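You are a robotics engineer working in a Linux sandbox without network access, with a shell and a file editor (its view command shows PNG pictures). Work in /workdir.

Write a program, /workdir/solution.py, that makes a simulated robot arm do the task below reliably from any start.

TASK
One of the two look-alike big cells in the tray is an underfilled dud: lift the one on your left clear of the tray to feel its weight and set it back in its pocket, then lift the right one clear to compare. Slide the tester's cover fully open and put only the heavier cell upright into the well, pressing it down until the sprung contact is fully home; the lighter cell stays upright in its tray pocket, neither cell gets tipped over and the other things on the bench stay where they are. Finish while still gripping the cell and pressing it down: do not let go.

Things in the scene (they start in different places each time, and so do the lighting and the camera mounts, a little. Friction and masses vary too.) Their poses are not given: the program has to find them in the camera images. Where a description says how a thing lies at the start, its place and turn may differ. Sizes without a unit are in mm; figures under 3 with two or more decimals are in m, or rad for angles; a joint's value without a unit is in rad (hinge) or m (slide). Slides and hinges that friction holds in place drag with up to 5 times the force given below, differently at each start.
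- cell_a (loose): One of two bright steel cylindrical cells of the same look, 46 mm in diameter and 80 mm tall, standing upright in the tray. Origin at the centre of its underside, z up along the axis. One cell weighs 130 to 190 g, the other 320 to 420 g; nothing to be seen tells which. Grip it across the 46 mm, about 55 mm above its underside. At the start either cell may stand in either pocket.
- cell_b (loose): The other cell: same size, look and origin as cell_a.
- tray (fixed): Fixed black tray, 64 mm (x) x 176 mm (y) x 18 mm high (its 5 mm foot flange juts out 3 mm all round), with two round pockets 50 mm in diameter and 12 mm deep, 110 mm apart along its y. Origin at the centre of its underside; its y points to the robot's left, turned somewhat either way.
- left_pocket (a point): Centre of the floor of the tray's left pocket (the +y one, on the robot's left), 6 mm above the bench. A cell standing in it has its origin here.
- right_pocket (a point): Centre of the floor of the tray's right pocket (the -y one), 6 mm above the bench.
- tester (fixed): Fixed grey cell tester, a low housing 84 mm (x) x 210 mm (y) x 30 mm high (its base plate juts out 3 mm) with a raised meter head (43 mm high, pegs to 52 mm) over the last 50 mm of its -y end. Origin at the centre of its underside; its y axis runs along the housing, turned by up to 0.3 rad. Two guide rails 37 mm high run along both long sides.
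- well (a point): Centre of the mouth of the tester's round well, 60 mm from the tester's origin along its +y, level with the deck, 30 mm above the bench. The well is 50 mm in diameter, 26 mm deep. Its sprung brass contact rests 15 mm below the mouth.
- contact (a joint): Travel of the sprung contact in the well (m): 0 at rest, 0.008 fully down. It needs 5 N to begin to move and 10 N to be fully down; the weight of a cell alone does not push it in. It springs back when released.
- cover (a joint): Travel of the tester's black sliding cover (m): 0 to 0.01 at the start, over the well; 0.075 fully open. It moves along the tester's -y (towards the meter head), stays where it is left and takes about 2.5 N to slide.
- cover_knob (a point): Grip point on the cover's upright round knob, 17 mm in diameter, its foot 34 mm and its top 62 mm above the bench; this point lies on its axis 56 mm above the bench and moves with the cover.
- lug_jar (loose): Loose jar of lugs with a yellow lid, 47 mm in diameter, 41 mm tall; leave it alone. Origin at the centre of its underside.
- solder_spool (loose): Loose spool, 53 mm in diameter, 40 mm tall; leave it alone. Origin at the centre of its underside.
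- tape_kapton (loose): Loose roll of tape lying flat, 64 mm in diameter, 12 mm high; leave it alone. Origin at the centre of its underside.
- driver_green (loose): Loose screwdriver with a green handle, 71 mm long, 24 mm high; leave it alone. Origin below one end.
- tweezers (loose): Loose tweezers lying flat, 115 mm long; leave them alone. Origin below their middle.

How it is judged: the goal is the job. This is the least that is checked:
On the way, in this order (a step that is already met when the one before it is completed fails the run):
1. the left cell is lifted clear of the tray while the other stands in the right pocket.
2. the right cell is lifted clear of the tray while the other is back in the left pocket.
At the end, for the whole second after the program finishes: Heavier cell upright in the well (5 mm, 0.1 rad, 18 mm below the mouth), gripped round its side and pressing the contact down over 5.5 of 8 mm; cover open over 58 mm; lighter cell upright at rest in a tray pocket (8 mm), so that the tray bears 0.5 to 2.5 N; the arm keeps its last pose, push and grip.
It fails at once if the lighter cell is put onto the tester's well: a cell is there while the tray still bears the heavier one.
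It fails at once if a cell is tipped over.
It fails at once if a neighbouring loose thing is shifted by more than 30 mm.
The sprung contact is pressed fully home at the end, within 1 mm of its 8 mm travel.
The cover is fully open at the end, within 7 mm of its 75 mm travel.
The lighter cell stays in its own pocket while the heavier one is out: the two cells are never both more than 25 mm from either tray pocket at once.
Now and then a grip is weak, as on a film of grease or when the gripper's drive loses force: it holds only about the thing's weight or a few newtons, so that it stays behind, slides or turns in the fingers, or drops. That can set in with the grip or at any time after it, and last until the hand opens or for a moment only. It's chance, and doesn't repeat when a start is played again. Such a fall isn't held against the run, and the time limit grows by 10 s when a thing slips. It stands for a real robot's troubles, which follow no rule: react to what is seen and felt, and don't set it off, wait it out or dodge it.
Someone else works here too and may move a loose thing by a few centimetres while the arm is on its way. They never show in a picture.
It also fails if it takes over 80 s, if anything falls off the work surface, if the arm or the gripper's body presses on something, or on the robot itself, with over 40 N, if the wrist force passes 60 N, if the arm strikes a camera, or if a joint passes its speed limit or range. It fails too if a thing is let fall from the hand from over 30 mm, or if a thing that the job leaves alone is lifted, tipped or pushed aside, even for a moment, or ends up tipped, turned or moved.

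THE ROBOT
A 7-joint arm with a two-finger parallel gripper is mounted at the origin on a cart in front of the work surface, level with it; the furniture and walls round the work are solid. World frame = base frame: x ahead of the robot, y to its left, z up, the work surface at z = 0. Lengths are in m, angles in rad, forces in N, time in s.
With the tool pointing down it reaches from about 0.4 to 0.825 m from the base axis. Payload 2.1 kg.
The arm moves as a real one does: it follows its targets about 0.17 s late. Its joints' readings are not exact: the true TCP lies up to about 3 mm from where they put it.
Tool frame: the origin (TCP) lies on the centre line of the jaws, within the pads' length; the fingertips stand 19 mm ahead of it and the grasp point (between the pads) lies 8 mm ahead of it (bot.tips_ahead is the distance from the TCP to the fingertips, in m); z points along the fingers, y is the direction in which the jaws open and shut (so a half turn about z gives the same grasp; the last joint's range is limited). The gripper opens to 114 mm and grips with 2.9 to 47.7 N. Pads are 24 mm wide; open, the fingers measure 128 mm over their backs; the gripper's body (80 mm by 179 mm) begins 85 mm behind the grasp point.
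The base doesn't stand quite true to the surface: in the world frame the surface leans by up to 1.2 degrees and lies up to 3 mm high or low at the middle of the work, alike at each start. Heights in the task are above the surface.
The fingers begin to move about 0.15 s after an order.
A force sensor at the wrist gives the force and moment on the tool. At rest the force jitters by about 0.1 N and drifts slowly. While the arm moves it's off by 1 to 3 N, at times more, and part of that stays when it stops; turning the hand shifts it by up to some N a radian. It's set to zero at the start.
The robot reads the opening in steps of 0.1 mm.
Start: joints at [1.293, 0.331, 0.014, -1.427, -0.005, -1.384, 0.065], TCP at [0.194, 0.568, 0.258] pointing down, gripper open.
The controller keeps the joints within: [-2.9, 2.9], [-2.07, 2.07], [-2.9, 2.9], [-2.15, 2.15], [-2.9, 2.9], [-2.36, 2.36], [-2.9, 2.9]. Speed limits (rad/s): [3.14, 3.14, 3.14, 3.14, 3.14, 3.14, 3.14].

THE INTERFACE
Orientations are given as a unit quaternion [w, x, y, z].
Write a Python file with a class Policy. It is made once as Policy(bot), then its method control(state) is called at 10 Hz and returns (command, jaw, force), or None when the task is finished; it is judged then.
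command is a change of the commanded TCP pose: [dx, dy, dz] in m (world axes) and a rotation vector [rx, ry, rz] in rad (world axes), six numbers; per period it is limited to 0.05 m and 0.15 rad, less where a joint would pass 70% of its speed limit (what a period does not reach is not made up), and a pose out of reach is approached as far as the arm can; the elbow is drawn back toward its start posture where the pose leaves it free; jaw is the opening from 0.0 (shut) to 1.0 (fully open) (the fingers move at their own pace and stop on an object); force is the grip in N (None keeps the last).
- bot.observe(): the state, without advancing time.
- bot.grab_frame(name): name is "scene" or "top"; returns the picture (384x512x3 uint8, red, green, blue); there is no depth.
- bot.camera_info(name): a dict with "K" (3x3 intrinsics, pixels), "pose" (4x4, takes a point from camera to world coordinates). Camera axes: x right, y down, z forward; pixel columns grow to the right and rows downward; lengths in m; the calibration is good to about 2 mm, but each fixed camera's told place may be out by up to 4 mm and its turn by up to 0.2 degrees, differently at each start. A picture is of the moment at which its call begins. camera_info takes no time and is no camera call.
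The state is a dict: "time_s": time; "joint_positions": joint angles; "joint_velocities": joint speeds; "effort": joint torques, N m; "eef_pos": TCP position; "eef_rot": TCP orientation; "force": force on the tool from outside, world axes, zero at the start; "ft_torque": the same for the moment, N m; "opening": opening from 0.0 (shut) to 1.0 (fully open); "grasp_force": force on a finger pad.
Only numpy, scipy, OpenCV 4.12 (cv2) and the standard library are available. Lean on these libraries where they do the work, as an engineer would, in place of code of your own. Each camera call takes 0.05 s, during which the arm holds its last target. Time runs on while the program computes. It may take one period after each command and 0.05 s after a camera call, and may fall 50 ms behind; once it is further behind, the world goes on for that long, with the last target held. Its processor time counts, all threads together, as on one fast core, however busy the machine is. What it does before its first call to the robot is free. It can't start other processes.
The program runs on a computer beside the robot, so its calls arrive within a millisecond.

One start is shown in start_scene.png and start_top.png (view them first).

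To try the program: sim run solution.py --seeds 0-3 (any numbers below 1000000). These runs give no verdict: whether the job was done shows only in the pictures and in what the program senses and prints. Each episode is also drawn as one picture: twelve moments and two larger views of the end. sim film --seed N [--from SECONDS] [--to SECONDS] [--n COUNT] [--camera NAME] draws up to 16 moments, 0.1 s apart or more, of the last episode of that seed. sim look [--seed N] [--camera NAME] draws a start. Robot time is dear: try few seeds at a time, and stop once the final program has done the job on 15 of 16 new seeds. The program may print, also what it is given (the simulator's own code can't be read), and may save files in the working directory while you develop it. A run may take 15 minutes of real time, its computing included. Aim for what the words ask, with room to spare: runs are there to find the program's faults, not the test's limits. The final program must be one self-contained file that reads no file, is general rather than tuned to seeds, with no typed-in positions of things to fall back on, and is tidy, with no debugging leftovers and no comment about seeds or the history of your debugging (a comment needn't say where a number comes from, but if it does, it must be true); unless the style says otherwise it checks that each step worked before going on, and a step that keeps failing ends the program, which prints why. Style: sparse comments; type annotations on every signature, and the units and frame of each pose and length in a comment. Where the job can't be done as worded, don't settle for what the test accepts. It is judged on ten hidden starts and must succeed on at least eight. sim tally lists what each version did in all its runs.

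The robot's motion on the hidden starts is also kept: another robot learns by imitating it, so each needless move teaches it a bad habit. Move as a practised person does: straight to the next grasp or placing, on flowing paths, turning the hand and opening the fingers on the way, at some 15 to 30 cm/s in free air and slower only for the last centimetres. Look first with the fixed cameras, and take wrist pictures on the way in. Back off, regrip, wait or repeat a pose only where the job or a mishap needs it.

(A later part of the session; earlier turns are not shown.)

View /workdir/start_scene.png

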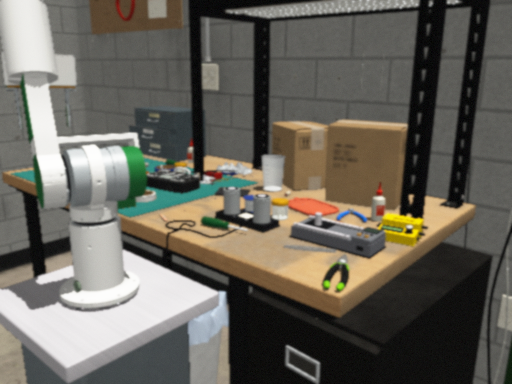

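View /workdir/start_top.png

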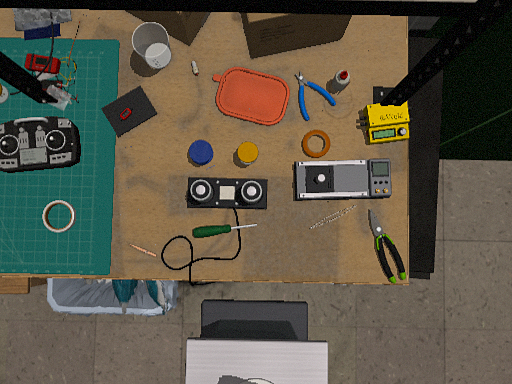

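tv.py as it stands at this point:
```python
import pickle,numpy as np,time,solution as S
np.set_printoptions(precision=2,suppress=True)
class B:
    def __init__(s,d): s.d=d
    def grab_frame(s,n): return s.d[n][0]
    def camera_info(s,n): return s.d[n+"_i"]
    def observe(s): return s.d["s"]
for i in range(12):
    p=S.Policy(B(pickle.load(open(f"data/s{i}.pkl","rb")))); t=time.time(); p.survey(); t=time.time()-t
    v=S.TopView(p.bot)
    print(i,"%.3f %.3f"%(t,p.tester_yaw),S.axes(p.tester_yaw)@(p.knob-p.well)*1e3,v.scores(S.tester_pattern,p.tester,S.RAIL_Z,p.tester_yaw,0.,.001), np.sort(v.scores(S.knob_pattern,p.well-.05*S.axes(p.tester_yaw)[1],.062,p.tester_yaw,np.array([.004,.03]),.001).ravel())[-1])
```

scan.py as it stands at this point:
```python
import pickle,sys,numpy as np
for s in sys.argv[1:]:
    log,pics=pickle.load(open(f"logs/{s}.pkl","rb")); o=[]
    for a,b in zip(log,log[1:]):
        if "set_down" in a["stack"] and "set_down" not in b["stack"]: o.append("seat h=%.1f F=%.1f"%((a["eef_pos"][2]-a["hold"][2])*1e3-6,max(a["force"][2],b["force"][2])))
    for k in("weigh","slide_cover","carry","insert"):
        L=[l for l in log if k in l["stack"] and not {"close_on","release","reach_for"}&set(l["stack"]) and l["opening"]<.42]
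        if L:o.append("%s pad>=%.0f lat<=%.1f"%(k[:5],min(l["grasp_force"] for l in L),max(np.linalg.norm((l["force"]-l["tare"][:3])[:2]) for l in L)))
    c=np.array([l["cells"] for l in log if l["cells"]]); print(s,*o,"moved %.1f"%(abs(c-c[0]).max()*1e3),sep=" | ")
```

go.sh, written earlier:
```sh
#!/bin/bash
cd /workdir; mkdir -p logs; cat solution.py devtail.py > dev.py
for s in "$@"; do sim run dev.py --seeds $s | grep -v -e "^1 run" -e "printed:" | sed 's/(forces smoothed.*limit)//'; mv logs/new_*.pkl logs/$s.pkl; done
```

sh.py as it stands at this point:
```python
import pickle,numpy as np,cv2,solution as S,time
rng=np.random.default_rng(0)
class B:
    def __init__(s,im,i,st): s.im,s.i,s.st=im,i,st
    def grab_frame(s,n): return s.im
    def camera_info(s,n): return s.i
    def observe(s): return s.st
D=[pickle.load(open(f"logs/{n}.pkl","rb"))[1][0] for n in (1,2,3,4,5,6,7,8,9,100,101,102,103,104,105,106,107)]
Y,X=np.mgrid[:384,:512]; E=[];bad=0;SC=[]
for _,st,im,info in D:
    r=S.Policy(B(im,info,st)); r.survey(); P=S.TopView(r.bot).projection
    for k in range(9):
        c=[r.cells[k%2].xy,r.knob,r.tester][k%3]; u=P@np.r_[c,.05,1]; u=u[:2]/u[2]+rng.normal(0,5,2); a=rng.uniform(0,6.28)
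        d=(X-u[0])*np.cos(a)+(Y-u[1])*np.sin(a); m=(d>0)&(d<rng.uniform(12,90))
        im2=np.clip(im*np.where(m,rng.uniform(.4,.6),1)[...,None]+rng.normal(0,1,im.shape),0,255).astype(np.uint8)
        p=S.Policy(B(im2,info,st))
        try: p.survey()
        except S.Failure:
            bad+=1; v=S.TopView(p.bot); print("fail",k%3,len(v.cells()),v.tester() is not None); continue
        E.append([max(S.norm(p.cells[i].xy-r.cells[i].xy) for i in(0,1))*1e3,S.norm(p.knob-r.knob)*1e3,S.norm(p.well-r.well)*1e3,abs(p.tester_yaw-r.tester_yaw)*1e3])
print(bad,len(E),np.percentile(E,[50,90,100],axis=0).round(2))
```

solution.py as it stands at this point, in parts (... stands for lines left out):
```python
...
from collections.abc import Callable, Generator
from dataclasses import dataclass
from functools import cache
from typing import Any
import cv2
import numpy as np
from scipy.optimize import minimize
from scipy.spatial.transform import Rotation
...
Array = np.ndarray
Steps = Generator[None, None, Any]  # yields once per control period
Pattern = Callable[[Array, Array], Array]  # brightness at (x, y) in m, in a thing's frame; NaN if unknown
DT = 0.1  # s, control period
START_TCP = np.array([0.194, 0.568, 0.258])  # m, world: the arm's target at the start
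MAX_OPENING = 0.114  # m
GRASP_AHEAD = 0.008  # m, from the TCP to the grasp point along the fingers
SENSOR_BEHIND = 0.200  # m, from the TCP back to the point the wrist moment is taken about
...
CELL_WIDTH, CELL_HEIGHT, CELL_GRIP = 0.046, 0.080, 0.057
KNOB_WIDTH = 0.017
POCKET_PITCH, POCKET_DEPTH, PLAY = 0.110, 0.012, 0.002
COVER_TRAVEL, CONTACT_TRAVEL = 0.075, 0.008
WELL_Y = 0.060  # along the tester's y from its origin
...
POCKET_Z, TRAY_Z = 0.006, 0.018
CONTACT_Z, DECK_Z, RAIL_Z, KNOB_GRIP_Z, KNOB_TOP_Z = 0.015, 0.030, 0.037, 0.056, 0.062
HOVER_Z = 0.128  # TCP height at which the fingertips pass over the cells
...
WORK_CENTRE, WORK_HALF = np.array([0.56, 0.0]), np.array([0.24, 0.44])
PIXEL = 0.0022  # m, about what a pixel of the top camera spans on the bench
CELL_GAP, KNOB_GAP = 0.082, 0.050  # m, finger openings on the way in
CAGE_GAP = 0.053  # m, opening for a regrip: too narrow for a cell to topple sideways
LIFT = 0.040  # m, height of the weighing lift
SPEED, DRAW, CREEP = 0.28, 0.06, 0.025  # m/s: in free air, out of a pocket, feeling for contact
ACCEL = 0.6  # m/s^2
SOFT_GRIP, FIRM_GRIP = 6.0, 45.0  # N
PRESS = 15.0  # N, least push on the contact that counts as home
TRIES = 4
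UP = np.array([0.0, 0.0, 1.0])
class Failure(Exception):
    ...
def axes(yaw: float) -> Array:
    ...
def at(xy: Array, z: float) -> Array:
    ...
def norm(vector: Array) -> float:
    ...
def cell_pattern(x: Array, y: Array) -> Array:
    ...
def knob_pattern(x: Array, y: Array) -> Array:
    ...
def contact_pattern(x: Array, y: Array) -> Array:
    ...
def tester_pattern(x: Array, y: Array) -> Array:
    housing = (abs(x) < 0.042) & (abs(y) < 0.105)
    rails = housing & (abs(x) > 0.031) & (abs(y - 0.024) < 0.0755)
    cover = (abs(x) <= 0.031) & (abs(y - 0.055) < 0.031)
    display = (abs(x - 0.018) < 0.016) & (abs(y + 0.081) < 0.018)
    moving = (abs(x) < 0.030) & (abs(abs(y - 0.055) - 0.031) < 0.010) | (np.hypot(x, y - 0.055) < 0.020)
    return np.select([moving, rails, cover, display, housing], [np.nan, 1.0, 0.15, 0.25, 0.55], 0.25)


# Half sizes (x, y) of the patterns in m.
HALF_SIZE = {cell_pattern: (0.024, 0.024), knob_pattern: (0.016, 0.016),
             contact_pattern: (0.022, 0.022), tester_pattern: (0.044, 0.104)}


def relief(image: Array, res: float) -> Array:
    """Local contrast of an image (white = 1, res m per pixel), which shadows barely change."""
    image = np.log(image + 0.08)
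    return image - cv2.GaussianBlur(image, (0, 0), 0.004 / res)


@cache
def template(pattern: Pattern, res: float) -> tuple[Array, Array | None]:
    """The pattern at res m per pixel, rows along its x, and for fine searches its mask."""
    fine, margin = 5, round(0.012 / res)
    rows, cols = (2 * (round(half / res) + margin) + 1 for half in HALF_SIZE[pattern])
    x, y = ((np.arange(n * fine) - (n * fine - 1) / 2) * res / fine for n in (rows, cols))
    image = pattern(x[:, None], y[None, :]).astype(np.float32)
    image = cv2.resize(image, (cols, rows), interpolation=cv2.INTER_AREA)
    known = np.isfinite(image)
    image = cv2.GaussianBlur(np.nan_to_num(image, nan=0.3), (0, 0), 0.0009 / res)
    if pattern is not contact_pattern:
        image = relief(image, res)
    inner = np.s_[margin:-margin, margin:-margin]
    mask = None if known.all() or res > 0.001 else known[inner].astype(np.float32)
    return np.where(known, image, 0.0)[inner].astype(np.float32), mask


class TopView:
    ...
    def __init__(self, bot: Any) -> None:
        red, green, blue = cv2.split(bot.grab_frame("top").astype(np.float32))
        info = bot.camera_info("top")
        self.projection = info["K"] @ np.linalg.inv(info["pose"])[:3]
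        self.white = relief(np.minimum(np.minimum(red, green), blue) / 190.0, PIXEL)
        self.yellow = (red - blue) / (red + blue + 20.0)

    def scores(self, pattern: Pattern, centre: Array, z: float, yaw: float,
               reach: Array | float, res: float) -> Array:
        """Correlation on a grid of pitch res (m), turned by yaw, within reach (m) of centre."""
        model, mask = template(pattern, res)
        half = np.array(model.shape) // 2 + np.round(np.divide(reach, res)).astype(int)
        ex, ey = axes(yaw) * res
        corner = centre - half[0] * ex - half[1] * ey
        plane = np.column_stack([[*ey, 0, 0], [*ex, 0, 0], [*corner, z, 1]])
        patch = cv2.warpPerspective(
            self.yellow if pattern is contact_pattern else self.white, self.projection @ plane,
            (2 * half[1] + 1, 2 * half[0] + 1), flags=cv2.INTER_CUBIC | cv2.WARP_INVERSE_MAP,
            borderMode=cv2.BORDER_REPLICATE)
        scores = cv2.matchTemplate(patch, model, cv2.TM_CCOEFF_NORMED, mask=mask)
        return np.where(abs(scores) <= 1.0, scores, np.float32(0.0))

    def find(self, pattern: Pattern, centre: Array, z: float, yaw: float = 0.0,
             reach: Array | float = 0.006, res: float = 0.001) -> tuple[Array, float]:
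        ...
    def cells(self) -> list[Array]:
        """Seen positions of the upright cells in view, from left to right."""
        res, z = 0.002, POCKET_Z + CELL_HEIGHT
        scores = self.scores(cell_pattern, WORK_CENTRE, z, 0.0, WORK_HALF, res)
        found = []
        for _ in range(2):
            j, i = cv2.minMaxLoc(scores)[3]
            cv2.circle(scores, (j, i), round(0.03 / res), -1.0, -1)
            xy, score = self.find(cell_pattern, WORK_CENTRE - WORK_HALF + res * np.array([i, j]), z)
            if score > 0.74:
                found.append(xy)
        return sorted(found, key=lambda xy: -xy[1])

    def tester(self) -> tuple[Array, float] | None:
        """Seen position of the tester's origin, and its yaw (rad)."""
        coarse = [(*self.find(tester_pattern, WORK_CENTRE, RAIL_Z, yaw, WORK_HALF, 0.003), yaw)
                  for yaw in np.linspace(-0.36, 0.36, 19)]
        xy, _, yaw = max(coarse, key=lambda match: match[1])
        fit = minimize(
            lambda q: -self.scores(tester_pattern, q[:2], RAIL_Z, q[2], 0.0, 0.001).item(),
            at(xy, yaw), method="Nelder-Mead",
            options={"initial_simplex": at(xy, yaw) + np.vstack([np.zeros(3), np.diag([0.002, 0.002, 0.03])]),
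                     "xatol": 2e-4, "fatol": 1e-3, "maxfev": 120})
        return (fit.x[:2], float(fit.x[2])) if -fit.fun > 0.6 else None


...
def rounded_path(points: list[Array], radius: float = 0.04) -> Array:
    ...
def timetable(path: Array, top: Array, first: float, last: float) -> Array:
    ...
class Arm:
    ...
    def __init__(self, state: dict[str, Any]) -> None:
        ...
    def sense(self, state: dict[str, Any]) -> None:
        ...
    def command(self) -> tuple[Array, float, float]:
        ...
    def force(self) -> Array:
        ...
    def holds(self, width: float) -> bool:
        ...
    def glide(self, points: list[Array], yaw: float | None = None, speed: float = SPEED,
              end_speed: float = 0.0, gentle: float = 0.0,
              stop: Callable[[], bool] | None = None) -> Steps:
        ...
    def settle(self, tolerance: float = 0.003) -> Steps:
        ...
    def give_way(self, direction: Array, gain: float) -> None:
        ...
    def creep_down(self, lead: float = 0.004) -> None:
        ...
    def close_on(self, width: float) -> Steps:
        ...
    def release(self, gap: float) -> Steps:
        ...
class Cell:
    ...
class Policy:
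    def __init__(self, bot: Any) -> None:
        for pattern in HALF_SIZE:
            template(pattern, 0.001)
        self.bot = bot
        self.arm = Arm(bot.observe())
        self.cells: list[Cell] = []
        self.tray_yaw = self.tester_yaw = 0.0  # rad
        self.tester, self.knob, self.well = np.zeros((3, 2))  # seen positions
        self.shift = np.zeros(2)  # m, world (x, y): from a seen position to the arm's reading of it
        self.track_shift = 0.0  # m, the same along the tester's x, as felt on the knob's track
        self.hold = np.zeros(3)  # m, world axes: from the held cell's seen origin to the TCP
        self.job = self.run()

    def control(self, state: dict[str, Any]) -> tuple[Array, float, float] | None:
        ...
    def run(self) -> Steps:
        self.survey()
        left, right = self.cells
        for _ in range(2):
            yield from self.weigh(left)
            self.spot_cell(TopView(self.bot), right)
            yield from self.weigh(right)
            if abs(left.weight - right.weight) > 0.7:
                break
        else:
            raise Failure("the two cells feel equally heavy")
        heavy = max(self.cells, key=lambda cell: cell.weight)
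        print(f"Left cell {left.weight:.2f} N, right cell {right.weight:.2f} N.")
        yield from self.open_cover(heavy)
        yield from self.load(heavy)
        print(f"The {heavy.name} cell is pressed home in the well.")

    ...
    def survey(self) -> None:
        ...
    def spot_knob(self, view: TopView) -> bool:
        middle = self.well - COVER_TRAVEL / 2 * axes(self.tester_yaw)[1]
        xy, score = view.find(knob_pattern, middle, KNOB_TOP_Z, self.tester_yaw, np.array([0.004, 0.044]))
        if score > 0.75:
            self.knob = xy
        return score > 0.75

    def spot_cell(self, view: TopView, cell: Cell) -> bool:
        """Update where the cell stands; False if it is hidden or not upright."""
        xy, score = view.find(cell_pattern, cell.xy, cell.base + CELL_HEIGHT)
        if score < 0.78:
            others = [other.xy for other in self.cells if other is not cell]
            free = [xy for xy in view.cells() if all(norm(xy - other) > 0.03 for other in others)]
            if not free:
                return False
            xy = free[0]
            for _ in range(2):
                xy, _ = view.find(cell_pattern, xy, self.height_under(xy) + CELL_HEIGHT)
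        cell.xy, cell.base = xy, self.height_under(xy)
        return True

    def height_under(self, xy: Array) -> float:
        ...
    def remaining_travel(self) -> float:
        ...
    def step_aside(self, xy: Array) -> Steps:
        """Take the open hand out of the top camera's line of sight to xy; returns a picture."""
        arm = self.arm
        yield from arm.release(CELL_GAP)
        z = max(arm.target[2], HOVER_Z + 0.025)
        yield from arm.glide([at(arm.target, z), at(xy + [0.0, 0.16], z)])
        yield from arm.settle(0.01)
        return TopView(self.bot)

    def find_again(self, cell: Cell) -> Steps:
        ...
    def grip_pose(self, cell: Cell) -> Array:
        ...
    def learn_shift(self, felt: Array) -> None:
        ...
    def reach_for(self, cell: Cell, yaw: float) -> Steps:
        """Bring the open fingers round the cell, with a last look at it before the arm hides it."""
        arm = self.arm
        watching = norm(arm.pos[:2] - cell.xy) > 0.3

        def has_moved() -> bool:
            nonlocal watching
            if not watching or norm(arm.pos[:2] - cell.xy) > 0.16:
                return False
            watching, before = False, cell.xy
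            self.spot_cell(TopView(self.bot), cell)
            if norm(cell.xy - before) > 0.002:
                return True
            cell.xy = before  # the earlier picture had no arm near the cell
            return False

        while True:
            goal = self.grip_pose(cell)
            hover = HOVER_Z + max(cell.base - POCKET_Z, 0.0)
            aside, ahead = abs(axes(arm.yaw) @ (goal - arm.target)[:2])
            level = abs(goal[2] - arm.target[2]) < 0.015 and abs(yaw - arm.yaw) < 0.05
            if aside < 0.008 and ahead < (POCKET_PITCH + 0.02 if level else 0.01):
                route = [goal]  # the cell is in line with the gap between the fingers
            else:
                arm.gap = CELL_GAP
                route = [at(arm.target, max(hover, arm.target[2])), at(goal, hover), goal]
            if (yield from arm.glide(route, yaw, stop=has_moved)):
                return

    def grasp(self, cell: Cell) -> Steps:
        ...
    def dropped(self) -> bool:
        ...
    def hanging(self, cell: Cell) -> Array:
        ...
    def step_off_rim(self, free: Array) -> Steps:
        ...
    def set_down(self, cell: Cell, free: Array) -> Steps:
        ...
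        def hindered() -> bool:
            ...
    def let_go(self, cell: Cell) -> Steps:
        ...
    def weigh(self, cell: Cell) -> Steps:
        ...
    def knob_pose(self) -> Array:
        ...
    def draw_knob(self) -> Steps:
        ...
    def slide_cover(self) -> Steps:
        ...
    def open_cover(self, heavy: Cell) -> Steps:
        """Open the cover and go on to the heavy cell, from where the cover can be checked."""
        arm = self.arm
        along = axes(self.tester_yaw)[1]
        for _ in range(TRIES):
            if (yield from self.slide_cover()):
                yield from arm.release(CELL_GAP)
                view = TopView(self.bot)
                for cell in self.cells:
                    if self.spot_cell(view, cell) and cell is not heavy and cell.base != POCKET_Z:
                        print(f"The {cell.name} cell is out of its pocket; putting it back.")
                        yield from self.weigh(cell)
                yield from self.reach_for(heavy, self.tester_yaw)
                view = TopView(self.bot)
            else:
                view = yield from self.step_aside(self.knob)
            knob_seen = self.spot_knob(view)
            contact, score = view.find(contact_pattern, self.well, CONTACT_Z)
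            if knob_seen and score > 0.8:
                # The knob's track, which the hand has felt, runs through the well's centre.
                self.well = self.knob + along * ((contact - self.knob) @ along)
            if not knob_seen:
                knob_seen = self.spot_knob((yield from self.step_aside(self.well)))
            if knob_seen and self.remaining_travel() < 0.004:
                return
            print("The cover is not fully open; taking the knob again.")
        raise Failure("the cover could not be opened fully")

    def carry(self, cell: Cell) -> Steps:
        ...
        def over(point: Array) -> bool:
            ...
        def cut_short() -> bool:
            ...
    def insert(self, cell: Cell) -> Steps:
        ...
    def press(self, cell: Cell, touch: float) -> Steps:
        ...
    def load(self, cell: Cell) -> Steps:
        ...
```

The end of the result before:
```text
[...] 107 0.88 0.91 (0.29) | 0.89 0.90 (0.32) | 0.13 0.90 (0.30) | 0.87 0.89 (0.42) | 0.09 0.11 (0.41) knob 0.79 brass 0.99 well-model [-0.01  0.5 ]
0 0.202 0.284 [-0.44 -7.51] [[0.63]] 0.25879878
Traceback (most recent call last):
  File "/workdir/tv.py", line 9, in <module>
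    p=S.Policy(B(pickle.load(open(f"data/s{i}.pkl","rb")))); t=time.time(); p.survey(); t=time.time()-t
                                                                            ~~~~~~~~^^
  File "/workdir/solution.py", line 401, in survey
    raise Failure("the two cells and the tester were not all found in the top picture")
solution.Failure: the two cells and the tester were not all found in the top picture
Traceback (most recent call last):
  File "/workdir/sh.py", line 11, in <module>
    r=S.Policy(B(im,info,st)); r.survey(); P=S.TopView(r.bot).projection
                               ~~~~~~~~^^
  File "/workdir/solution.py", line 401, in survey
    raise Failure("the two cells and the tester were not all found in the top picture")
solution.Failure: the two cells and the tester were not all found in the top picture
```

```bash
cd /workdir; cat > e8.py <<'E'
exec(open("ed.py").read())
rep("    if pattern is not contact_pattern:\n","    if pattern in (cell_pattern, tester_pattern):\n")
rep("""        self.white = relief(np.minimum(np.minimum(red, green), blue) / 190.0, PIXEL)
        self.yellow = (red - blue) / (red + blue + 20.0)
""","""        white = np.minimum(np.minimum(red, green), blue) / 190.0
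        contrast = relief(white, PIXEL)
        self.images = {cell_pattern: contrast, tester_pattern: contrast, knob_pattern: white,
                       contact_pattern: (red - blue) / (red + blue + 20.0)}
""")
rep("self.yellow if pattern is contact_pattern else self.white, self","self.images[pattern], self")
rep("if score > 0.74:","if score > 0.6:")
rep("if score < 0.78:","if score < 0.65:")
rep("-fit.fun > 0.6","-fit.fun > 0.3")
s=s.replace("score > 0.75","score > 0.65")
open("solution.py","w").write(s)
E
python3 e8.py; python3 tv.py; python3 sh.py; python3 - <<'E'
import pickle,numpy as np,solution as S,cv2
class B:
    def __init__(s,p): s.p=p
    def grab_frame(s,n): return s.p[2]
    def camera_info(s,n): return s.p[3]
for n in (1,2,3,4,5,6,7,8,9,100,101,102,103,104,105,106,107):
    log,p=pickle.load(open(f"logs/{n}.pkl","rb")); v=S.TopView(B(p[0])); t,a=v.tester()
    R=[(*v.find(S.tester_pattern,S.WORK_CENTRE,.037,y,S.WORK_HALF,.003),y) for y in np.linspace(-.36,.36,19)]
    far=0
    for y in np.linspace(-.36,.36,19):
        m=v.scores(S.tester_pattern,t,.037,y,np.array([.24,.44]),.003); cv2.circle(m,(m.shape[1]//2,m.shape[0]//2),3,-1,-1); far=max(far,m.max())
    print(n,"best %.2f  best>9mm away %.2f"%(max(r[1] for r in R),far),"vs brass",(S.axes(a)@(t+.06*S.axes(a)[1]-log[-1]["well"])*1e3).round(1))
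E
```

```text
0 0.229 0.284 [-0.39 -7.64] [[0.63]] 0.32678983
1 0.230 0.080 [-0.39  5.16] [[0.55]] 0.32295942
2 0.249 0.281 [-0.38 -6.16] [[0.64]] 0.31218708
3 0.224 -0.126 [ 0.01 -5.65] [[0.54]] 0.32132128
4 0.220 0.280 [-0.27 -8.73] [[0.56]] 0.31931326
5 0.256 -0.066 [ 0.02 -5.31] [[0.55]] 0.30836272
6 0.307 -0.268 [-0.27 -1.55] [[0.59]] 0.31599727
7 0.246 0.299 [-0.38  4.76] [[0.5]] 0.3177741
8 0.251 -0.146 [-0.07 -5.37] [[0.57]] 0.32239553
9 0.225 -0.112 [-0.03  4.77] [[0.54]] 0.3225783
10 0.212 -0.213 [-0.34 -7.25] [[0.61]] 0.32034132
11 0.242 0.105 [-0.2 -3.9] [[0.64]] 0.3268094
1 best 0.39  best>9mm away 0.44 vs brass [ 0.4 -8.8]
2 best 0.52  best>9mm away 0.53 vs brass [0.4 0.1]
3 best 0.43  best>9mm away 0.46 vs brass [ 0.2 -1. ]
4 best 0.39  best>9mm away 0.36 vs brass [ 0.3 -0.3]
5 best 0.37  best>9mm away 0.43 vs brass [0.2 0.1]
6 best 0.46  best>9mm away 0.45 vs brass [ 0.6 -0.4]
7 best 0.33  best>9mm away 0.38 vs brass [  1.6 -17. ]
8 best 0.36  best>9mm away 0.47 vs brass [-1.4  2.6]
9 best 0.45  best>9mm away 0.50 vs brass [  0.3 -11.9]
100 best 0.42  best>9mm away 0.41 vs brass [ 0.1 -0.2]
101 best 0.35  best>9mm away 0.42 vs brass [-71.9  -1.3]
102 best 0.42  best>9mm away 0.42 vs brass [ 0.5 -0.8]
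103 best 0.38  best>9mm away 0.47 vs brass [ 0.2 -0.1]
104 best 0.41  best>9mm away 0.46 vs brass [ 0.2 -1. ]
105 best 0.39  best>9mm away 0.44 vs brass [ 0.5 -0.1]
106 best 0.47  best>9mm away 0.46 vs brass [ 0.5 -0.5]
107 best 0.44  best>9mm away 0.45 vs brass [ 0.5 -0.7]
Traceback (most recent call last):
  File "/workdir/sh.py", line 11, in <module>
    r=S.Policy(B(im,info,st)); r.survey(); P=S.TopView(r.bot).projection
                               ~~~~~~~~^^
  File "/workdir/solution.py", line 403, in survey
    raise Failure("the two cells and the tester were not all found in the top picture")
solution.Failure: the two cells and the tester were not all found in the top picture
```

```bash
cd /workdir; cat > e9.py <<'E'
exec(open("ed.py").read())
rep("""    display = (abs(x - 0.018) < 0.016) & (abs(y + 0.081) < 0.018)
""","""    display = (abs(x - 0.018) < 0.017) & (abs(y + 0.083) < 0.019)
    buttons = sum(np.hypot(x + 0.012, y + offset) < 0.004 for offset in (0.071, 0.083, 0.095)) > 0
    pegs = sum(np.hypot(x + 0.030, y + offset) < 0.005 for offset in (0.075, 0.093)) > 0
""")
rep("return np.select([moving, rails, cover, display, housing], [np.nan, 1.0, 0.15, 0.25, 0.55], 0.25)","return np.select([moving, rails, cover | buttons, display | pegs, housing],\n                     [np.nan, 1.0, 0.15, 0.25, 0.55], 0.25)")
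rep('''def relief(image: Array, res: float) -> Array:
    """Local contrast of an image (white = 1, res m per pixel), which shadows barely change."""
    image = np.log(image + 0.08)
    return image - cv2.GaussianBlur(image, (0, 0), 0.004 / res)''','''def relief(image: Array, radius: float) -> Array:
    """Contrast of an image (white = 1) over radius pixels, which shadows barely change."""
    image = np.log(image + 0.08)
    return image - cv2.GaussianBlur(image, (0, 0), radius)''')
rep("tester_pattern: (0.044, 0.104)}\n","tester_pattern: (0.044, 0.104)}\n# Radius in m of the local contrast, for the patterns that are matched by it.\nRELIEF = {cell_pattern: 0.004, tester_pattern: 0.012}\n")
rep("""    if pattern in (cell_pattern, tester_pattern):
        image = relief(image, res)""","""    if pattern in RELIEF:
        image = relief(image, RELIEF[pattern] / res)""")
rep("""        contrast = relief(white, PIXEL)
        self.images = {cell_pattern: contrast, tester_pattern: contrast, knob_pattern: white,
                       contact_pattern: (red - blue) / (red + blue + 20.0)}
""","""        self.images = {pattern: relief(white, radius / PIXEL) for pattern, radius in RELIEF.items()}
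        self.images |= {knob_pattern: white, contact_pattern: (red - blue) / (red + blue + 20.0)}
""")
open("solution.py","w").write(s)
E
python3 e9.py; cat > sh2.py <<'E'
import pickle,numpy as np,cv2,solution as S,sol_prev as O,sys
S.RELIEF[S.tester_pattern]=float(sys.argv[1])
rng=np.random.default_rng(0)
class B:
    def __init__(s,im,i,st): s.im,s.i,s.st=im,i,st
    def grab_frame(s,n): return s.im
    def camera_info(s,n): return s.i
    def observe(s): return s.st
D=[pickle.load(open(f"logs/{n}.pkl","rb"))[1][0] for n in (1,2,3,4,5,6,7,8,9,100,101,102,103,104,105,106,107)]
Y,X=np.mgrid[:384,:512]; E=[];bad=[];SC=[];E0=[]
for _,st,im,info in D:
    r=O.Policy(B(im,info,st)); r.survey(); P=O.TopView(r.bot).projection
    for k in range(10):
        c=[r.cells[k%2].xy,r.knob,r.tester][k%3]; u=P@np.r_[c,.05,1]; u=u[:2]/u[2]+rng.normal(0,5,2); a=rng.uniform(0,6.28)
        d=(X-u[0])*np.cos(a)+(Y-u[1])*np.sin(a); m=(d>0)&(d<rng.uniform(12,90))&(k<9)
        im2=np.clip(im*np.where(m,rng.uniform(.4,.6),1)[...,None]+rng.normal(0,1,im.shape),0,255).astype(np.uint8)
        p=S.Policy(B(im2,info,st))
        try: p.survey()
        except S.Failure:
            v=S.TopView(p.bot); t=v.tester(); bad.append((k,len(v.cells()),t and round(S.norm(t[0]-r.tester)*1e3))); continue
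        SC.append(S.TopView(p.bot).scores(S.tester_pattern,p.tester,.037,p.tester_yaw,0.,.001).item())
        (E if k<9 else E0).append([max(S.norm(p.cells[i].xy-r.cells[i].xy) for i in(0,1))*1e3,S.norm(p.knob-r.knob)*1e3,S.norm(p.well-r.well)*1e3,abs(p.tester_yaw-r.tester_yaw)*1e3])
print(sys.argv[1],bad,len(E),np.percentile(E,[50,90,100],axis=0).round(2).tolist(),"clean",np.max(E0,0).round(2),"score",np.percentile(SC,[0,50]).round(2))
E
for r in 0.006 0.009 0.013 0.02; do python3 sh2.py $r & done; wait
```

```text
0.013 [] 153 [[0.23, 0.02, 0.75, 0.87], [0.29, 0.8, 1.2, 2.09], [0.34, 1.55, 11.55, 3.72]] clean [0.32 0.06 1.47 2.85] score [0.69 0.78]
0.006 [] 153 [[0.23, 0.03, 0.82, 0.89], [0.29, 0.81, 1.19, 2.28], [0.34, 1.56, 1.51, 3.84]] clean [0.32 0.05 1.46 3.19] score [0.66 0.73]
0.02 [] 153 [[0.23, 0.02, 0.78, 0.83], [0.29, 0.82, 1.21, 2.21], [0.34, 1.56, 11.5, 3.58]] clean [0.32 0.06 1.45 2.78] score [0.71 0.79]
0.009 [] 153 [[0.23, 0.03, 0.75, 0.89], [0.29, 0.81, 1.17, 2.31], [0.34, 1.55, 11.74, 3.62]] clean [0.32 0.06 1.44 2.84] score [0.66 0.76]
```

```bash
cd /workdir; cat > e10.py <<'E'
exec(open("ed.py").read())
rep("tester_pattern: 0.012}","tester_pattern: 0.006}")
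rep("-fit.fun > 0.3","-fit.fun > 0.45")
rep("np.array([0.004, 0.044])","np.array([0.004, 0.050])")
rep("view.find(contact_pattern, self.well, CONTACT_Z)","view.find(contact_pattern, self.well, CONTACT_Z, reach=0.015)")
rep("""        arm = self.arm
        yield
        fx,""","""        arm = self.arm
        print("The cell met a rim; shifting it.")
        yield
        fx,""")
rep("""        print(f"The {heavy.name} cell is pressed home in the well.")
""","""        print(f"The {heavy.name} cell is home in the well, "
              f"{1000 * (DECK_Z + self.hold[2] - self.arm.pos[2]):.1f} mm deep under "
              f"{self.arm.force[2] + heavy.weight:.0f} N; the cover is "
              f"{1000 * (COVER_TRAVEL - self.remaining_travel()):.1f} mm open.")
""")
rep("""        self.track_shift = 0.0  # m, the same along""","""        self.track_shift = 0.0  # m, that shift along""")
open("solution.py","w").write(s)
E
python3 e10.py; python3 -m pyflakes solution.py 2>&1 | head; sed -n 68,185p solution.py; sim run solution.py --seeds 200-207 | sed 's/(forces smoothed.*limit)//' | grep -v "printed:"
```

```text
    return float(np.linalg.norm(vector))


# ---------------------------------------------------------------- vision

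def cell_pattern(x: Array, y: Array) -> Array:
    r = np.hypot(x, y)
    return np.select([r < 0.010, r < 0.019, r < 0.023], [1.0, 0.15, 0.85], 0.15)


def knob_pattern(x: Array, y: Array) -> Array:
    return np.where(np.hypot(x, y) < KNOB_WIDTH / 2, 1.0, 0.15)


def contact_pattern(x: Array, y: Array) -> Array:
    return np.where(np.hypot(x, y) < 0.0175, 1.0, 0.0)


def tester_pattern(x: Array, y: Array) -> Array:
    housing = (abs(x) < 0.042) & (abs(y) < 0.105)
    rails = housing & (abs(x) > 0.031) & (abs(y - 0.024) < 0.0755)
    cover = (abs(x) <= 0.031) & (abs(y - 0.055) < 0.031)
    display = (abs(x - 0.018) < 0.017) & (abs(y + 0.083) < 0.019)
    buttons = sum(np.hypot(x + 0.012, y + offset) < 0.004 for offset in (0.071, 0.083, 0.095)) > 0
    pegs = sum(np.hypot(x + 0.030, y + offset) < 0.005 for offset in (0.075, 0.093)) > 0
    moving = (abs(x) < 0.030) & (abs(abs(y - 0.055) - 0.031) < 0.010) | (np.hypot(x, y - 0.055) < 0.020)
    return np.select([moving, rails, cover | buttons, display | pegs, housing],
                     [np.nan, 1.0, 0.15, 0.25, 0.55], 0.25)


# Half sizes (x, y) of the patterns in m.
HALF_SIZE = {cell_pattern: (0.024, 0.024), knob_pattern: (0.016, 0.016),
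             contact_pattern: (0.022, 0.022), tester_pattern: (0.044, 0.104)}
# Radius in m of the local contrast, for the patterns that are matched by it.
RELIEF = {cell_pattern: 0.004, tester_pattern: 0.006}


def relief(image: Array, radius: float) -> Array:
    """Contrast of an image (white = 1) over radius pixels, which shadows barely change."""
    image = np.log(image + 0.08)
    return image - cv2.GaussianBlur(image, (0, 0), radius)


@cache
def template(pattern: Pattern, res: float) -> tuple[Array, Array | None]:
    """The pattern at res m per pixel, rows along its x, and for fine searches its mask."""
    fine, margin = 5, round(0.012 / res)
    rows, cols = (2 * (round(half / res) + margin) + 1 for half in HALF_SIZE[pattern])
    x, y = ((np.arange(n * fine) - (n * fine - 1) / 2) * res / fine for n in (rows, cols))
    image = pattern(x[:, None], y[None, :]).astype(np.float32)
    image = cv2.resize(image, (cols, rows), interpolation=cv2.INTER_AREA)
    known = np.isfinite(image)
    image = cv2.GaussianBlur(np.nan_to_num(image, nan=0.3), (0, 0), 0.0009 / res)
    if pattern in RELIEF:
        image = relief(image, RELIEF[pattern] / res)
    inner = np.s_[margin:-margin, margin:-margin]
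    mask = None if known.all() or res > 0.001 else known[inner].astype(np.float32)
    return np.where(known, image, 0.0)[inner].astype(np.float32), mask


class TopView:
    """One picture from the top camera, searched in level planes of known height."""

    def __init__(self, bot: Any) -> None:
        red, green, blue = cv2.split(bot.grab_frame("top").astype(np.float32))
        info = bot.camera_info("top")
        self.projection = info["K"] @ np.linalg.inv(info["pose"])[:3]
        white = np.minimum(np.minimum(red, green), blue) / 190.0
        self.images = {pattern: relief(white, radius / PIXEL) for pattern, radius in RELIEF.items()}
        self.images |= {knob_pattern: white, contact_pattern: (red - blue) / (red + blue + 20.0)}

    def scores(self, pattern: Pattern, centre: Array, z: float, yaw: float,
               reach: Array | float, res: float) -> Array:
        """Correlation on a grid of pitch res (m), turned by yaw, within reach (m) of centre."""
        model, mask = template(pattern, res)
        half = np.array(model.shape) // 2 + np.round(np.divide(reach, res)).astype(int)
        ex, ey = axes(yaw) * res
        corner = centre - half[0] * ex - half[1] * ey
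        plane = np.column_stack([[*ey, 0, 0], [*ex, 0, 0], [*corner, z, 1]])
        patch = cv2.warpPerspective(
            self.images[pattern], self.projection @ plane,
            (2 * half[1] + 1, 2 * half[0] + 1), flags=cv2.INTER_CUBIC | cv2.WARP_INVERSE_MAP,
            borderMode=cv2.BORDER_REPLICATE)
        scores = cv2.matchTemplate(patch, model, cv2.TM_CCOEFF_NORMED, mask=mask)
        return np.where(abs(scores) <= 1.0, scores, np.float32(0.0))

    def find(self, pattern: Pattern, centre: Array, z: float, yaw: float = 0.0,
             reach: Array | float = 0.006, res: float = 0.001) -> tuple[Array, float]:
        """Seen position and score of the best match."""
        scores = self.scores(pattern, centre, z, yaw, reach, res)
        i, j = np.unravel_index(scores.argmax(), scores.shape)
        index = np.array([i, j]) - (np.array(scores.shape) - 1) / 2
        if 0 < i < scores.shape[0] - 1 and 0 < j < scores.shape[1] - 1:
            for k, (a, b, c) in enumerate((scores[i - 1:i + 2, j], scores[i, j - 1:j + 2])):
                index[k] += 0.5 * (a - c) / min(a - 2 * b + c, -1e-6)
        return centre + res * index @ axes(yaw), float(scores[i, j])

    def cells(self) -> list[Array]:
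        """Seen positions of the upright cells in view, from left to right."""
        res, z = 0.002, POCKET_Z + CELL_HEIGHT
        scores = self.scores(cell_pattern, WORK_CENTRE, z, 0.0, WORK_HALF, res)
        found = []
        for _ in range(2):
            j, i = cv2.minMaxLoc(scores)[3]
            cv2.circle(scores, (j, i), round(0.03 / res), -1.0, -1)
            xy, score = self.find(cell_pattern, WORK_CENTRE - WORK_HALF + res * np.array([i, j]), z)
            if score > 0.6:
                found.append(xy)
        return sorted(found, key=lambda xy: -xy[1])

    def tester(self) -> tuple[Array, float] | None:
        """Seen position of the tester's origin, and its yaw (rad)."""
        coarse = [(*self.find(tester_pattern, WORK_CENTRE, RAIL_Z, yaw, WORK_HALF, 0.003), yaw)
                  for yaw in np.linspace(-0.36, 0.36, 19)]
        xy, _, yaw = max(coarse, key=lambda match: match[1])
        fit = minimize(
            lambda q: -self.scores(tester_pattern, q[:2], RAIL_Z, q[2], 0.0, 0.001).item(),
            at(xy, yaw), method="Nelder-Mead",
seed 200: ran (27.06 s, 0.26 s of it while the program computed)
  peaks : {'wrist_N': 25.74, 'joint_speed': 0.19}
    The cell met a rim; shifting it.
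    Left cell 4.07 N, right cell 1.63 N.
    The left cell is home in the well, 22.5 mm deep under 27 N; the cover is 75.5 mm open.
seed 201: ran (26.62 s, 0.23 s of it while the program computed)
  peaks : {'wrist_N': 21.67, 'joint_speed': 0.26}
    Left cell 3.73 N, right cell 1.50 N.
    The grip on the left cell gave way; trying again.
    The left cell is home in the well, 22.4 mm deep under 23 N; the cover is 75.5 mm open.
seed 202: ran (24.29 s, 0.24 s of it while the program computed)
  peaks : {'wrist_N': 24.65, 'joint_speed': 0.27}
    Left cell 1.48 N, right cell 3.18 N.
    The grip on the right cell gave way; trying again.
    The right cell is home in the well, 21.6 mm deep under 26 N; the cover is 75.5 mm open.
seed 203: ran (24.31 s, 0.21 s of it while the program computed)
  peaks : {'wrist_N': 25.55, 'joint_speed': 0.28}
    Left cell 3.50 N, right cell 1.95 N.
    The left cell is home in the well, 22.4 mm deep under 27 N; the cover is 74.7 mm open.
seed 204: ran (26.26 s, 0.26 s of it while the program computed)
  peaks : {'wrist_N': 29.12, 'joint_speed': 0.31}
    The right cell was not lifted and set back cleanly; trying again.
    Left cell 4.02 N, right cell 1.50 N.
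    The left cell is home in the well, 24.8 mm deep under 32 N; the cover is 74.3 mm open.
seed 205: ran (24.44 s, 0.24 s of it while the program computed)
  peaks : {'wrist_N': 25.31, 'joint_speed': 0.3}
    Left cell 3.38 N, right cell 1.58 N.
    The left cell is home in the well, 21.1 mm deep under 26 N; the cover is 74.5 mm open.
seed 206: ran (23.1 s, 0.25 s of it while the program computed)
  peaks : {'wrist_N': 23.77, 'joint_speed': 0.26}
    Left cell 1.82 N, right cell 3.93 N.
    The right cell is home in the well, 22.6 mm deep under 26 N; the cover is 74.7 mm open.
seed 207: ran (26.4 s, 0.25 s of it while the program computed)
  peaks : {'wrist_N': 22.59, 'joint_speed': 0.32}
    The left cell was not lifted and set back cleanly; trying again.
    The left cell was not lifted and set back cleanly; trying again.
    Left cell 1.52 N, right cell 3.71 N.
    The right cell is home in the well, 21.4 mm deep under 25 N; the cover is 75.2 mm open.
seed 200 drawn, picture: /workdir/pics/film_47_200.png
seed 201 drawn, picture: /workdir/pics/film_47_201.png
seed 202 drawn, picture: /workdir/pics/film_47_202.png
seed 203 drawn, picture: /workdir/pics/film_47_203.png
seed 204 drawn, picture: /workdir/pics/film_47_204.png
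seed 205 drawn, picture: /workdir/pics/film_47_205.png
seed 206 drawn, picture: /workdir/pics/film_47_206.png
seed 207 drawn, picture: /workdir/pics/film_47_207.png
8 run
```

```bash
cd /workdir; ./go.sh 207 202; python3 scan.py 207 202
```

```text
seed 207: ran (23.63 s, 0.23 s of it while the program computed)
  peaks : {'wrist_N': 22.12, 'joint_speed': 0.32}
    Left cell 1.75 N, right cell 3.42 N.
    The right cell is home in the well, 21.4 mm deep under 24 N; the cover is 75.2 mm open.
    hops [] shift [3.  0.3] cover left -0.2 base z 8.6 F [-4.   1.5 20.3] xy [ 0.532 -0.136]
seed 207 drawn, picture: /workdir/pics/film_48_207.png
seed 202: ran (23.32 s, 0.23 s of it while the program computed)
  peaks : {'wrist_N': 24.35, 'joint_speed': 0.27}
    Left cell 1.30 N, right cell 3.22 N.
    The right cell is home in the well, 21.6 mm deep under 26 N; the cover is 75.5 mm open.
    hops [] shift [-1.7 -0.5] cover left -0.5 base z 8.4 F [-4.5  1.6 22.5] xy [ 0.499 -0.1  ]
seed 202 drawn, picture: /workdir/pics/film_49_202.png
207 | seat h=-0.1 F=3.9 | seat h=0.4 F=3.4 | weigh pad>=43 lat<=4.6 | slide pad>=45 lat<=11.9 | carry pad>=45 lat<=5.0 | inser pad>=45 lat<=4.3 | moved 1.8
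202 | seat h=-0.1 F=9.6 | seat h=-0.0 F=3.3 | weigh pad>=45 lat<=2.0 | slide pad>=45 lat<=10.6 | carry pad>=45 lat<=4.6 | inser pad>=45 lat<=4.8 | moved 1.3
```

```bash
cd /workdir; sim run solution.py --seeds 208-215 | sed 's/(forces smoothed.*limit)//' | grep -v "printed:"; python3 - <<'E'
import cv2,glob,numpy as np
T=[];S=[]
for s in range(200,216):
    f=sorted(glob.glob(f"/workdir/pics/film_*_{s}.png"),key=lambda p:int(p.split("_")[1]))[0]; im=cv2.imread(f)
    a=cv2.resize(im[835:985,790:1070],(476,255),interpolation=cv2.INTER_CUBIC); cv2.putText(a,str(s),(5,20),0,.7,(0,255,255),2)
    T.append(np.vstack([a,cv2.resize(im[800:1000,130:500],(476,245))]))
cv2.imwrite("/workdir/T.png",np.vstack([np.hstack(T[i:i+4]) for i in range(0,16,4)]))
E
```

View /workdir/T.png

```text
seed 208: ran (22.84 s, 0.29 s of it while the program computed)
  peaks : {'wrist_N': 24.58, 'joint_speed': 0.35}
    Left cell 1.90 N, right cell 4.22 N.
    The right cell is home in the well, 23.3 mm deep under 28 N; the cover is 74.6 mm open.
seed 209: ran (23.22 s, 0.27 s of it while the program computed)
  peaks : {'wrist_N': 26.25, 'joint_speed': 0.44}
    Left cell 1.60 N, right cell 4.03 N.
    The right cell is home in the well, 23.2 mm deep under 29 N; the cover is 74.6 mm open.
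seed 210: ran (23.21 s, 0.26 s of it while the program computed)
  peaks : {'wrist_N': 23.26, 'joint_speed': 0.31}
    Left cell 2.08 N, right cell 3.46 N.
    The right cell is home in the well, 21.6 mm deep under 26 N; the cover is 74.7 mm open.
seed 211: ran (24.82 s, 0.23 s of it while the program computed)
  peaks : {'wrist_N': 22.87, 'joint_speed': 0.34}
    Left cell 4.32 N, right cell 1.56 N.
    The left cell is home in the well, 22.7 mm deep under 26 N; the cover is 74.5 mm open.
seed 212: ran (23.09 s, 0.24 s of it while the program computed)
  peaks : {'wrist_N': 22.9, 'joint_speed': 0.3}
    Left cell 1.64 N, right cell 3.48 N.
    The right cell is home in the well, 22.1 mm deep under 25 N; the cover is 75.0 mm open.
seed 213: ran (24.97 s, 0.28 s of it while the program computed)
  peaks : {'wrist_N': 25.42, 'joint_speed': 0.23}
    Left cell 4.18 N, right cell 1.65 N.
    The left cell is home in the well, 23.6 mm deep under 29 N; the cover is 75.4 mm open.
seed 214: ran (25.78 s, 0.23 s of it while the program computed)
  peaks : {'wrist_N': 24.95, 'joint_speed': 0.31}
    Left cell 1.58 N, right cell 3.95 N.
    The grip on the right cell gave way; trying again.
    The grip on the right cell gave way; trying again.
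    The right cell is home in the well, 21.9 mm deep under 28 N; the cover is 75.5 mm open.
seed 215: ran (24.95 s, 0.25 s of it while the program computed)
  peaks : {'wrist_N': 30.76, 'joint_speed': 0.42}
    Left cell 3.93 N, right cell 1.60 N.
    The left cell is home in the well, 23.4 mm deep under 34 N; the cover is 74.7 mm open.
seed 208 drawn, picture: /workdir/pics/film_57_208.png
seed 209 drawn, picture: /workdir/pics/film_57_209.png
seed 210 drawn, picture: /workdir/pics/film_57_210.png
seed 211 drawn, picture: /workdir/pics/film_57_211.png
seed 212 drawn, picture: /workdir/pics/film_57_212.png
seed 213 drawn, picture: /workdir/pics/film_57_213.png
seed 214 drawn, picture: /workdir/pics/film_57_214.png
seed 215 drawn, picture: /workdir/pics/film_57_215.png
8 run
```

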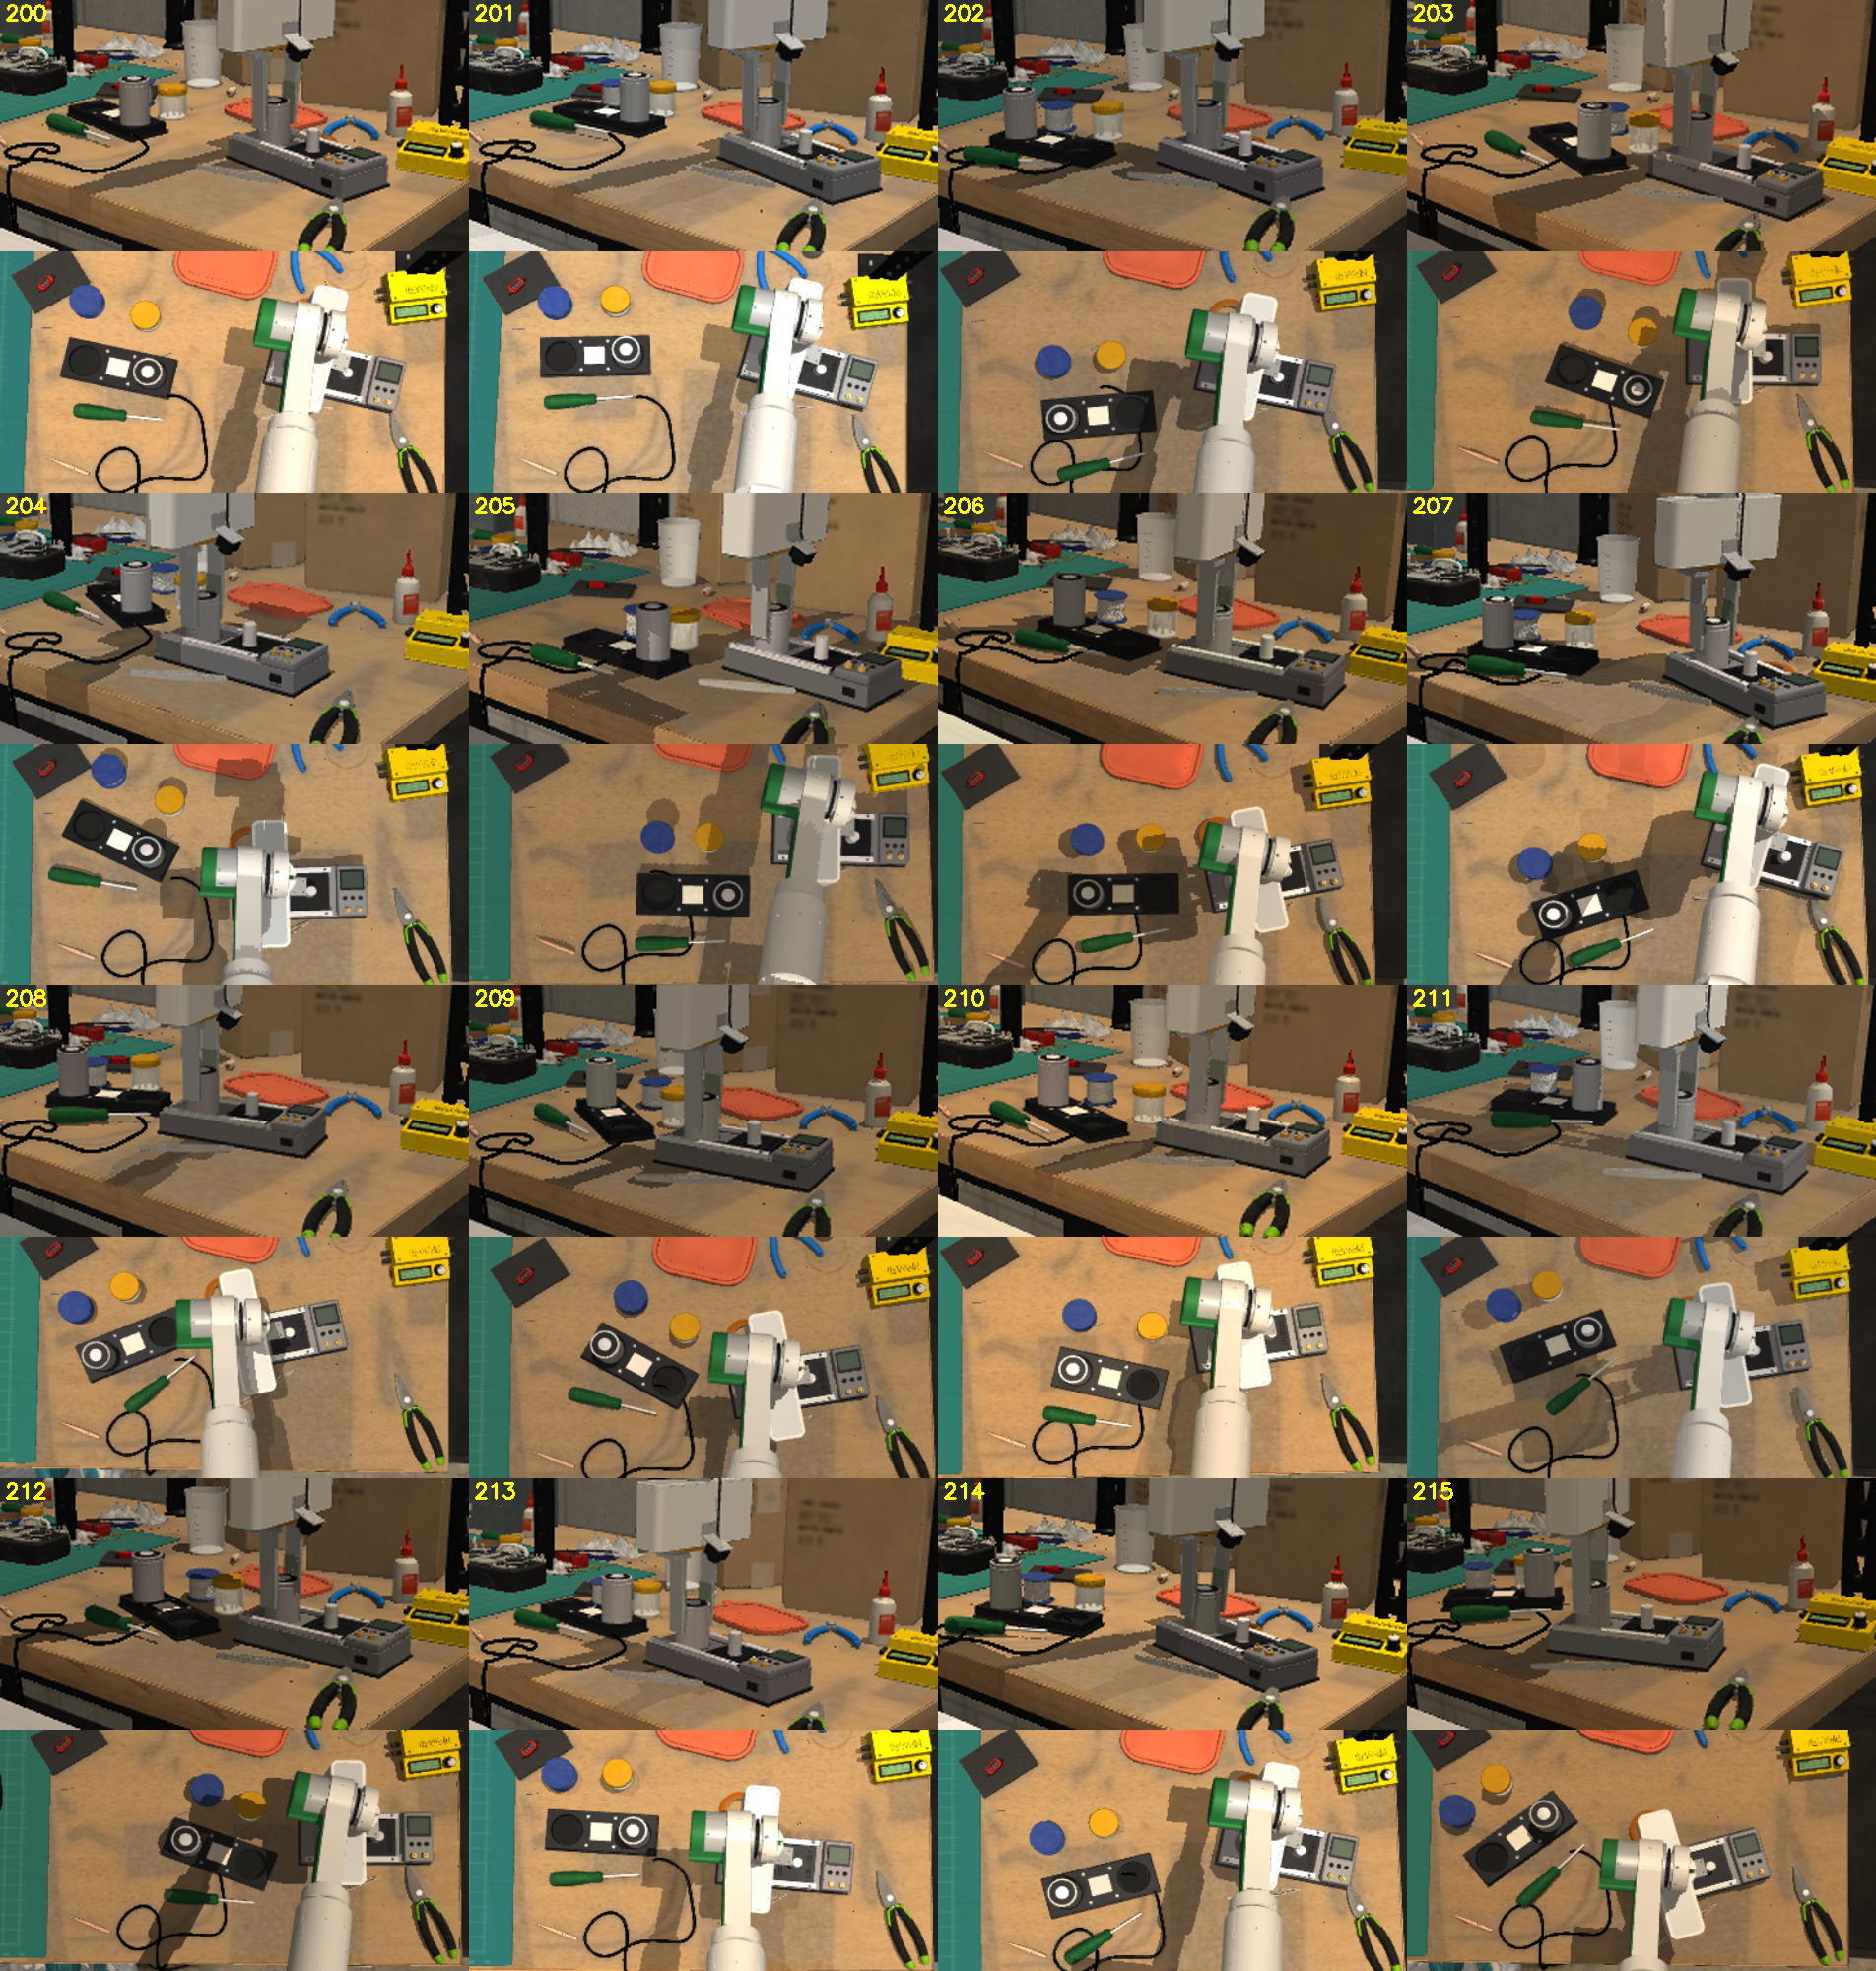

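```bash
cd /workdir; sim tally | tail -25; grep -n -i -E "seed|debug|open\(|pickle" solution.py; wc -l solution.py; python3 - <<'E'
import ast
for n in ast.walk(ast.parse(open("/workdir/solution.py").read())):
    if isinstance(n,ast.FunctionDef) and (n.returns is None or any(a.annotation is None and a.arg!="self" for a in n.args.args)): print("unannotated",n.name)
E
mkdir -p scratch; mv data logs *.pkl T.png S.png go.sh scratch/; for f in *.py; do [ $f != solution.py ] && mv $f scratch/; done; ls
```

```text
versions 1-5: 22 runs
version 6, dev.py: 1 runs, on seeds 7; peak wrist force 28 N, highest fall 1 mm, largest shift of a thing to be left alone 0 mm
version 7, dev.py: 1 runs, on seeds 8; peak wrist force 36 N, highest fall 4 mm, largest shift of a thing to be left alone 14 mm
version 8, dev.py: 1 runs, on seeds 9; peak wrist force 14 N, highest fall 66 mm, largest shift of a thing to be left alone 0 mm
version 9, dev.py: 1 runs, on seeds 7; peak wrist force 21 N, highest fall 21 mm, largest shift of a thing to be left alone 0 mm
version 10, dev.py: 1 runs, on seeds 8; peak wrist force 20 N, highest fall 16 mm, largest shift of a thing to be left alone 0 mm
version 11, probe.py: 1 runs, on seeds 7; peak wrist force 22 N, highest fall 0 mm, largest shift of a thing to be left alone 0 mm
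version 12, dev.py: 1 runs, on seeds 7; peak wrist force 28 N, highest fall 1 mm, largest shift of a thing to be left alone 0 mm
version 13, dev.py: 1 runs, on seeds 8; peak wrist force 30 N, highest fall 1 mm, largest shift of a thing to be left alone 0 mm
version 14, dev.py: 1 runs, on seeds 9; peak wrist force 28 N, highest fall 3 mm, largest shift of a thing to be left alone 0 mm
version 15, dev.py: 8 runs, on seeds 100-107; peak wrist force 29 N, highest fall 0 mm, largest shift of a thing to be left alone 0 mm
version 16, solution.py as it stands: 16 runs, on seeds 200-215; peak wrist force 31 N, highest fall 0 mm, largest shift of a thing to be left alone 0 mm
version 17, dev.py: 2 runs, on seeds 202,207; peak wrist force 24 N, highest fall 0 mm, largest shift of a thing to be left alone 0 mm
797 solution.py
pics
scratch
solution.py
start_scene.png
start_top.png
```

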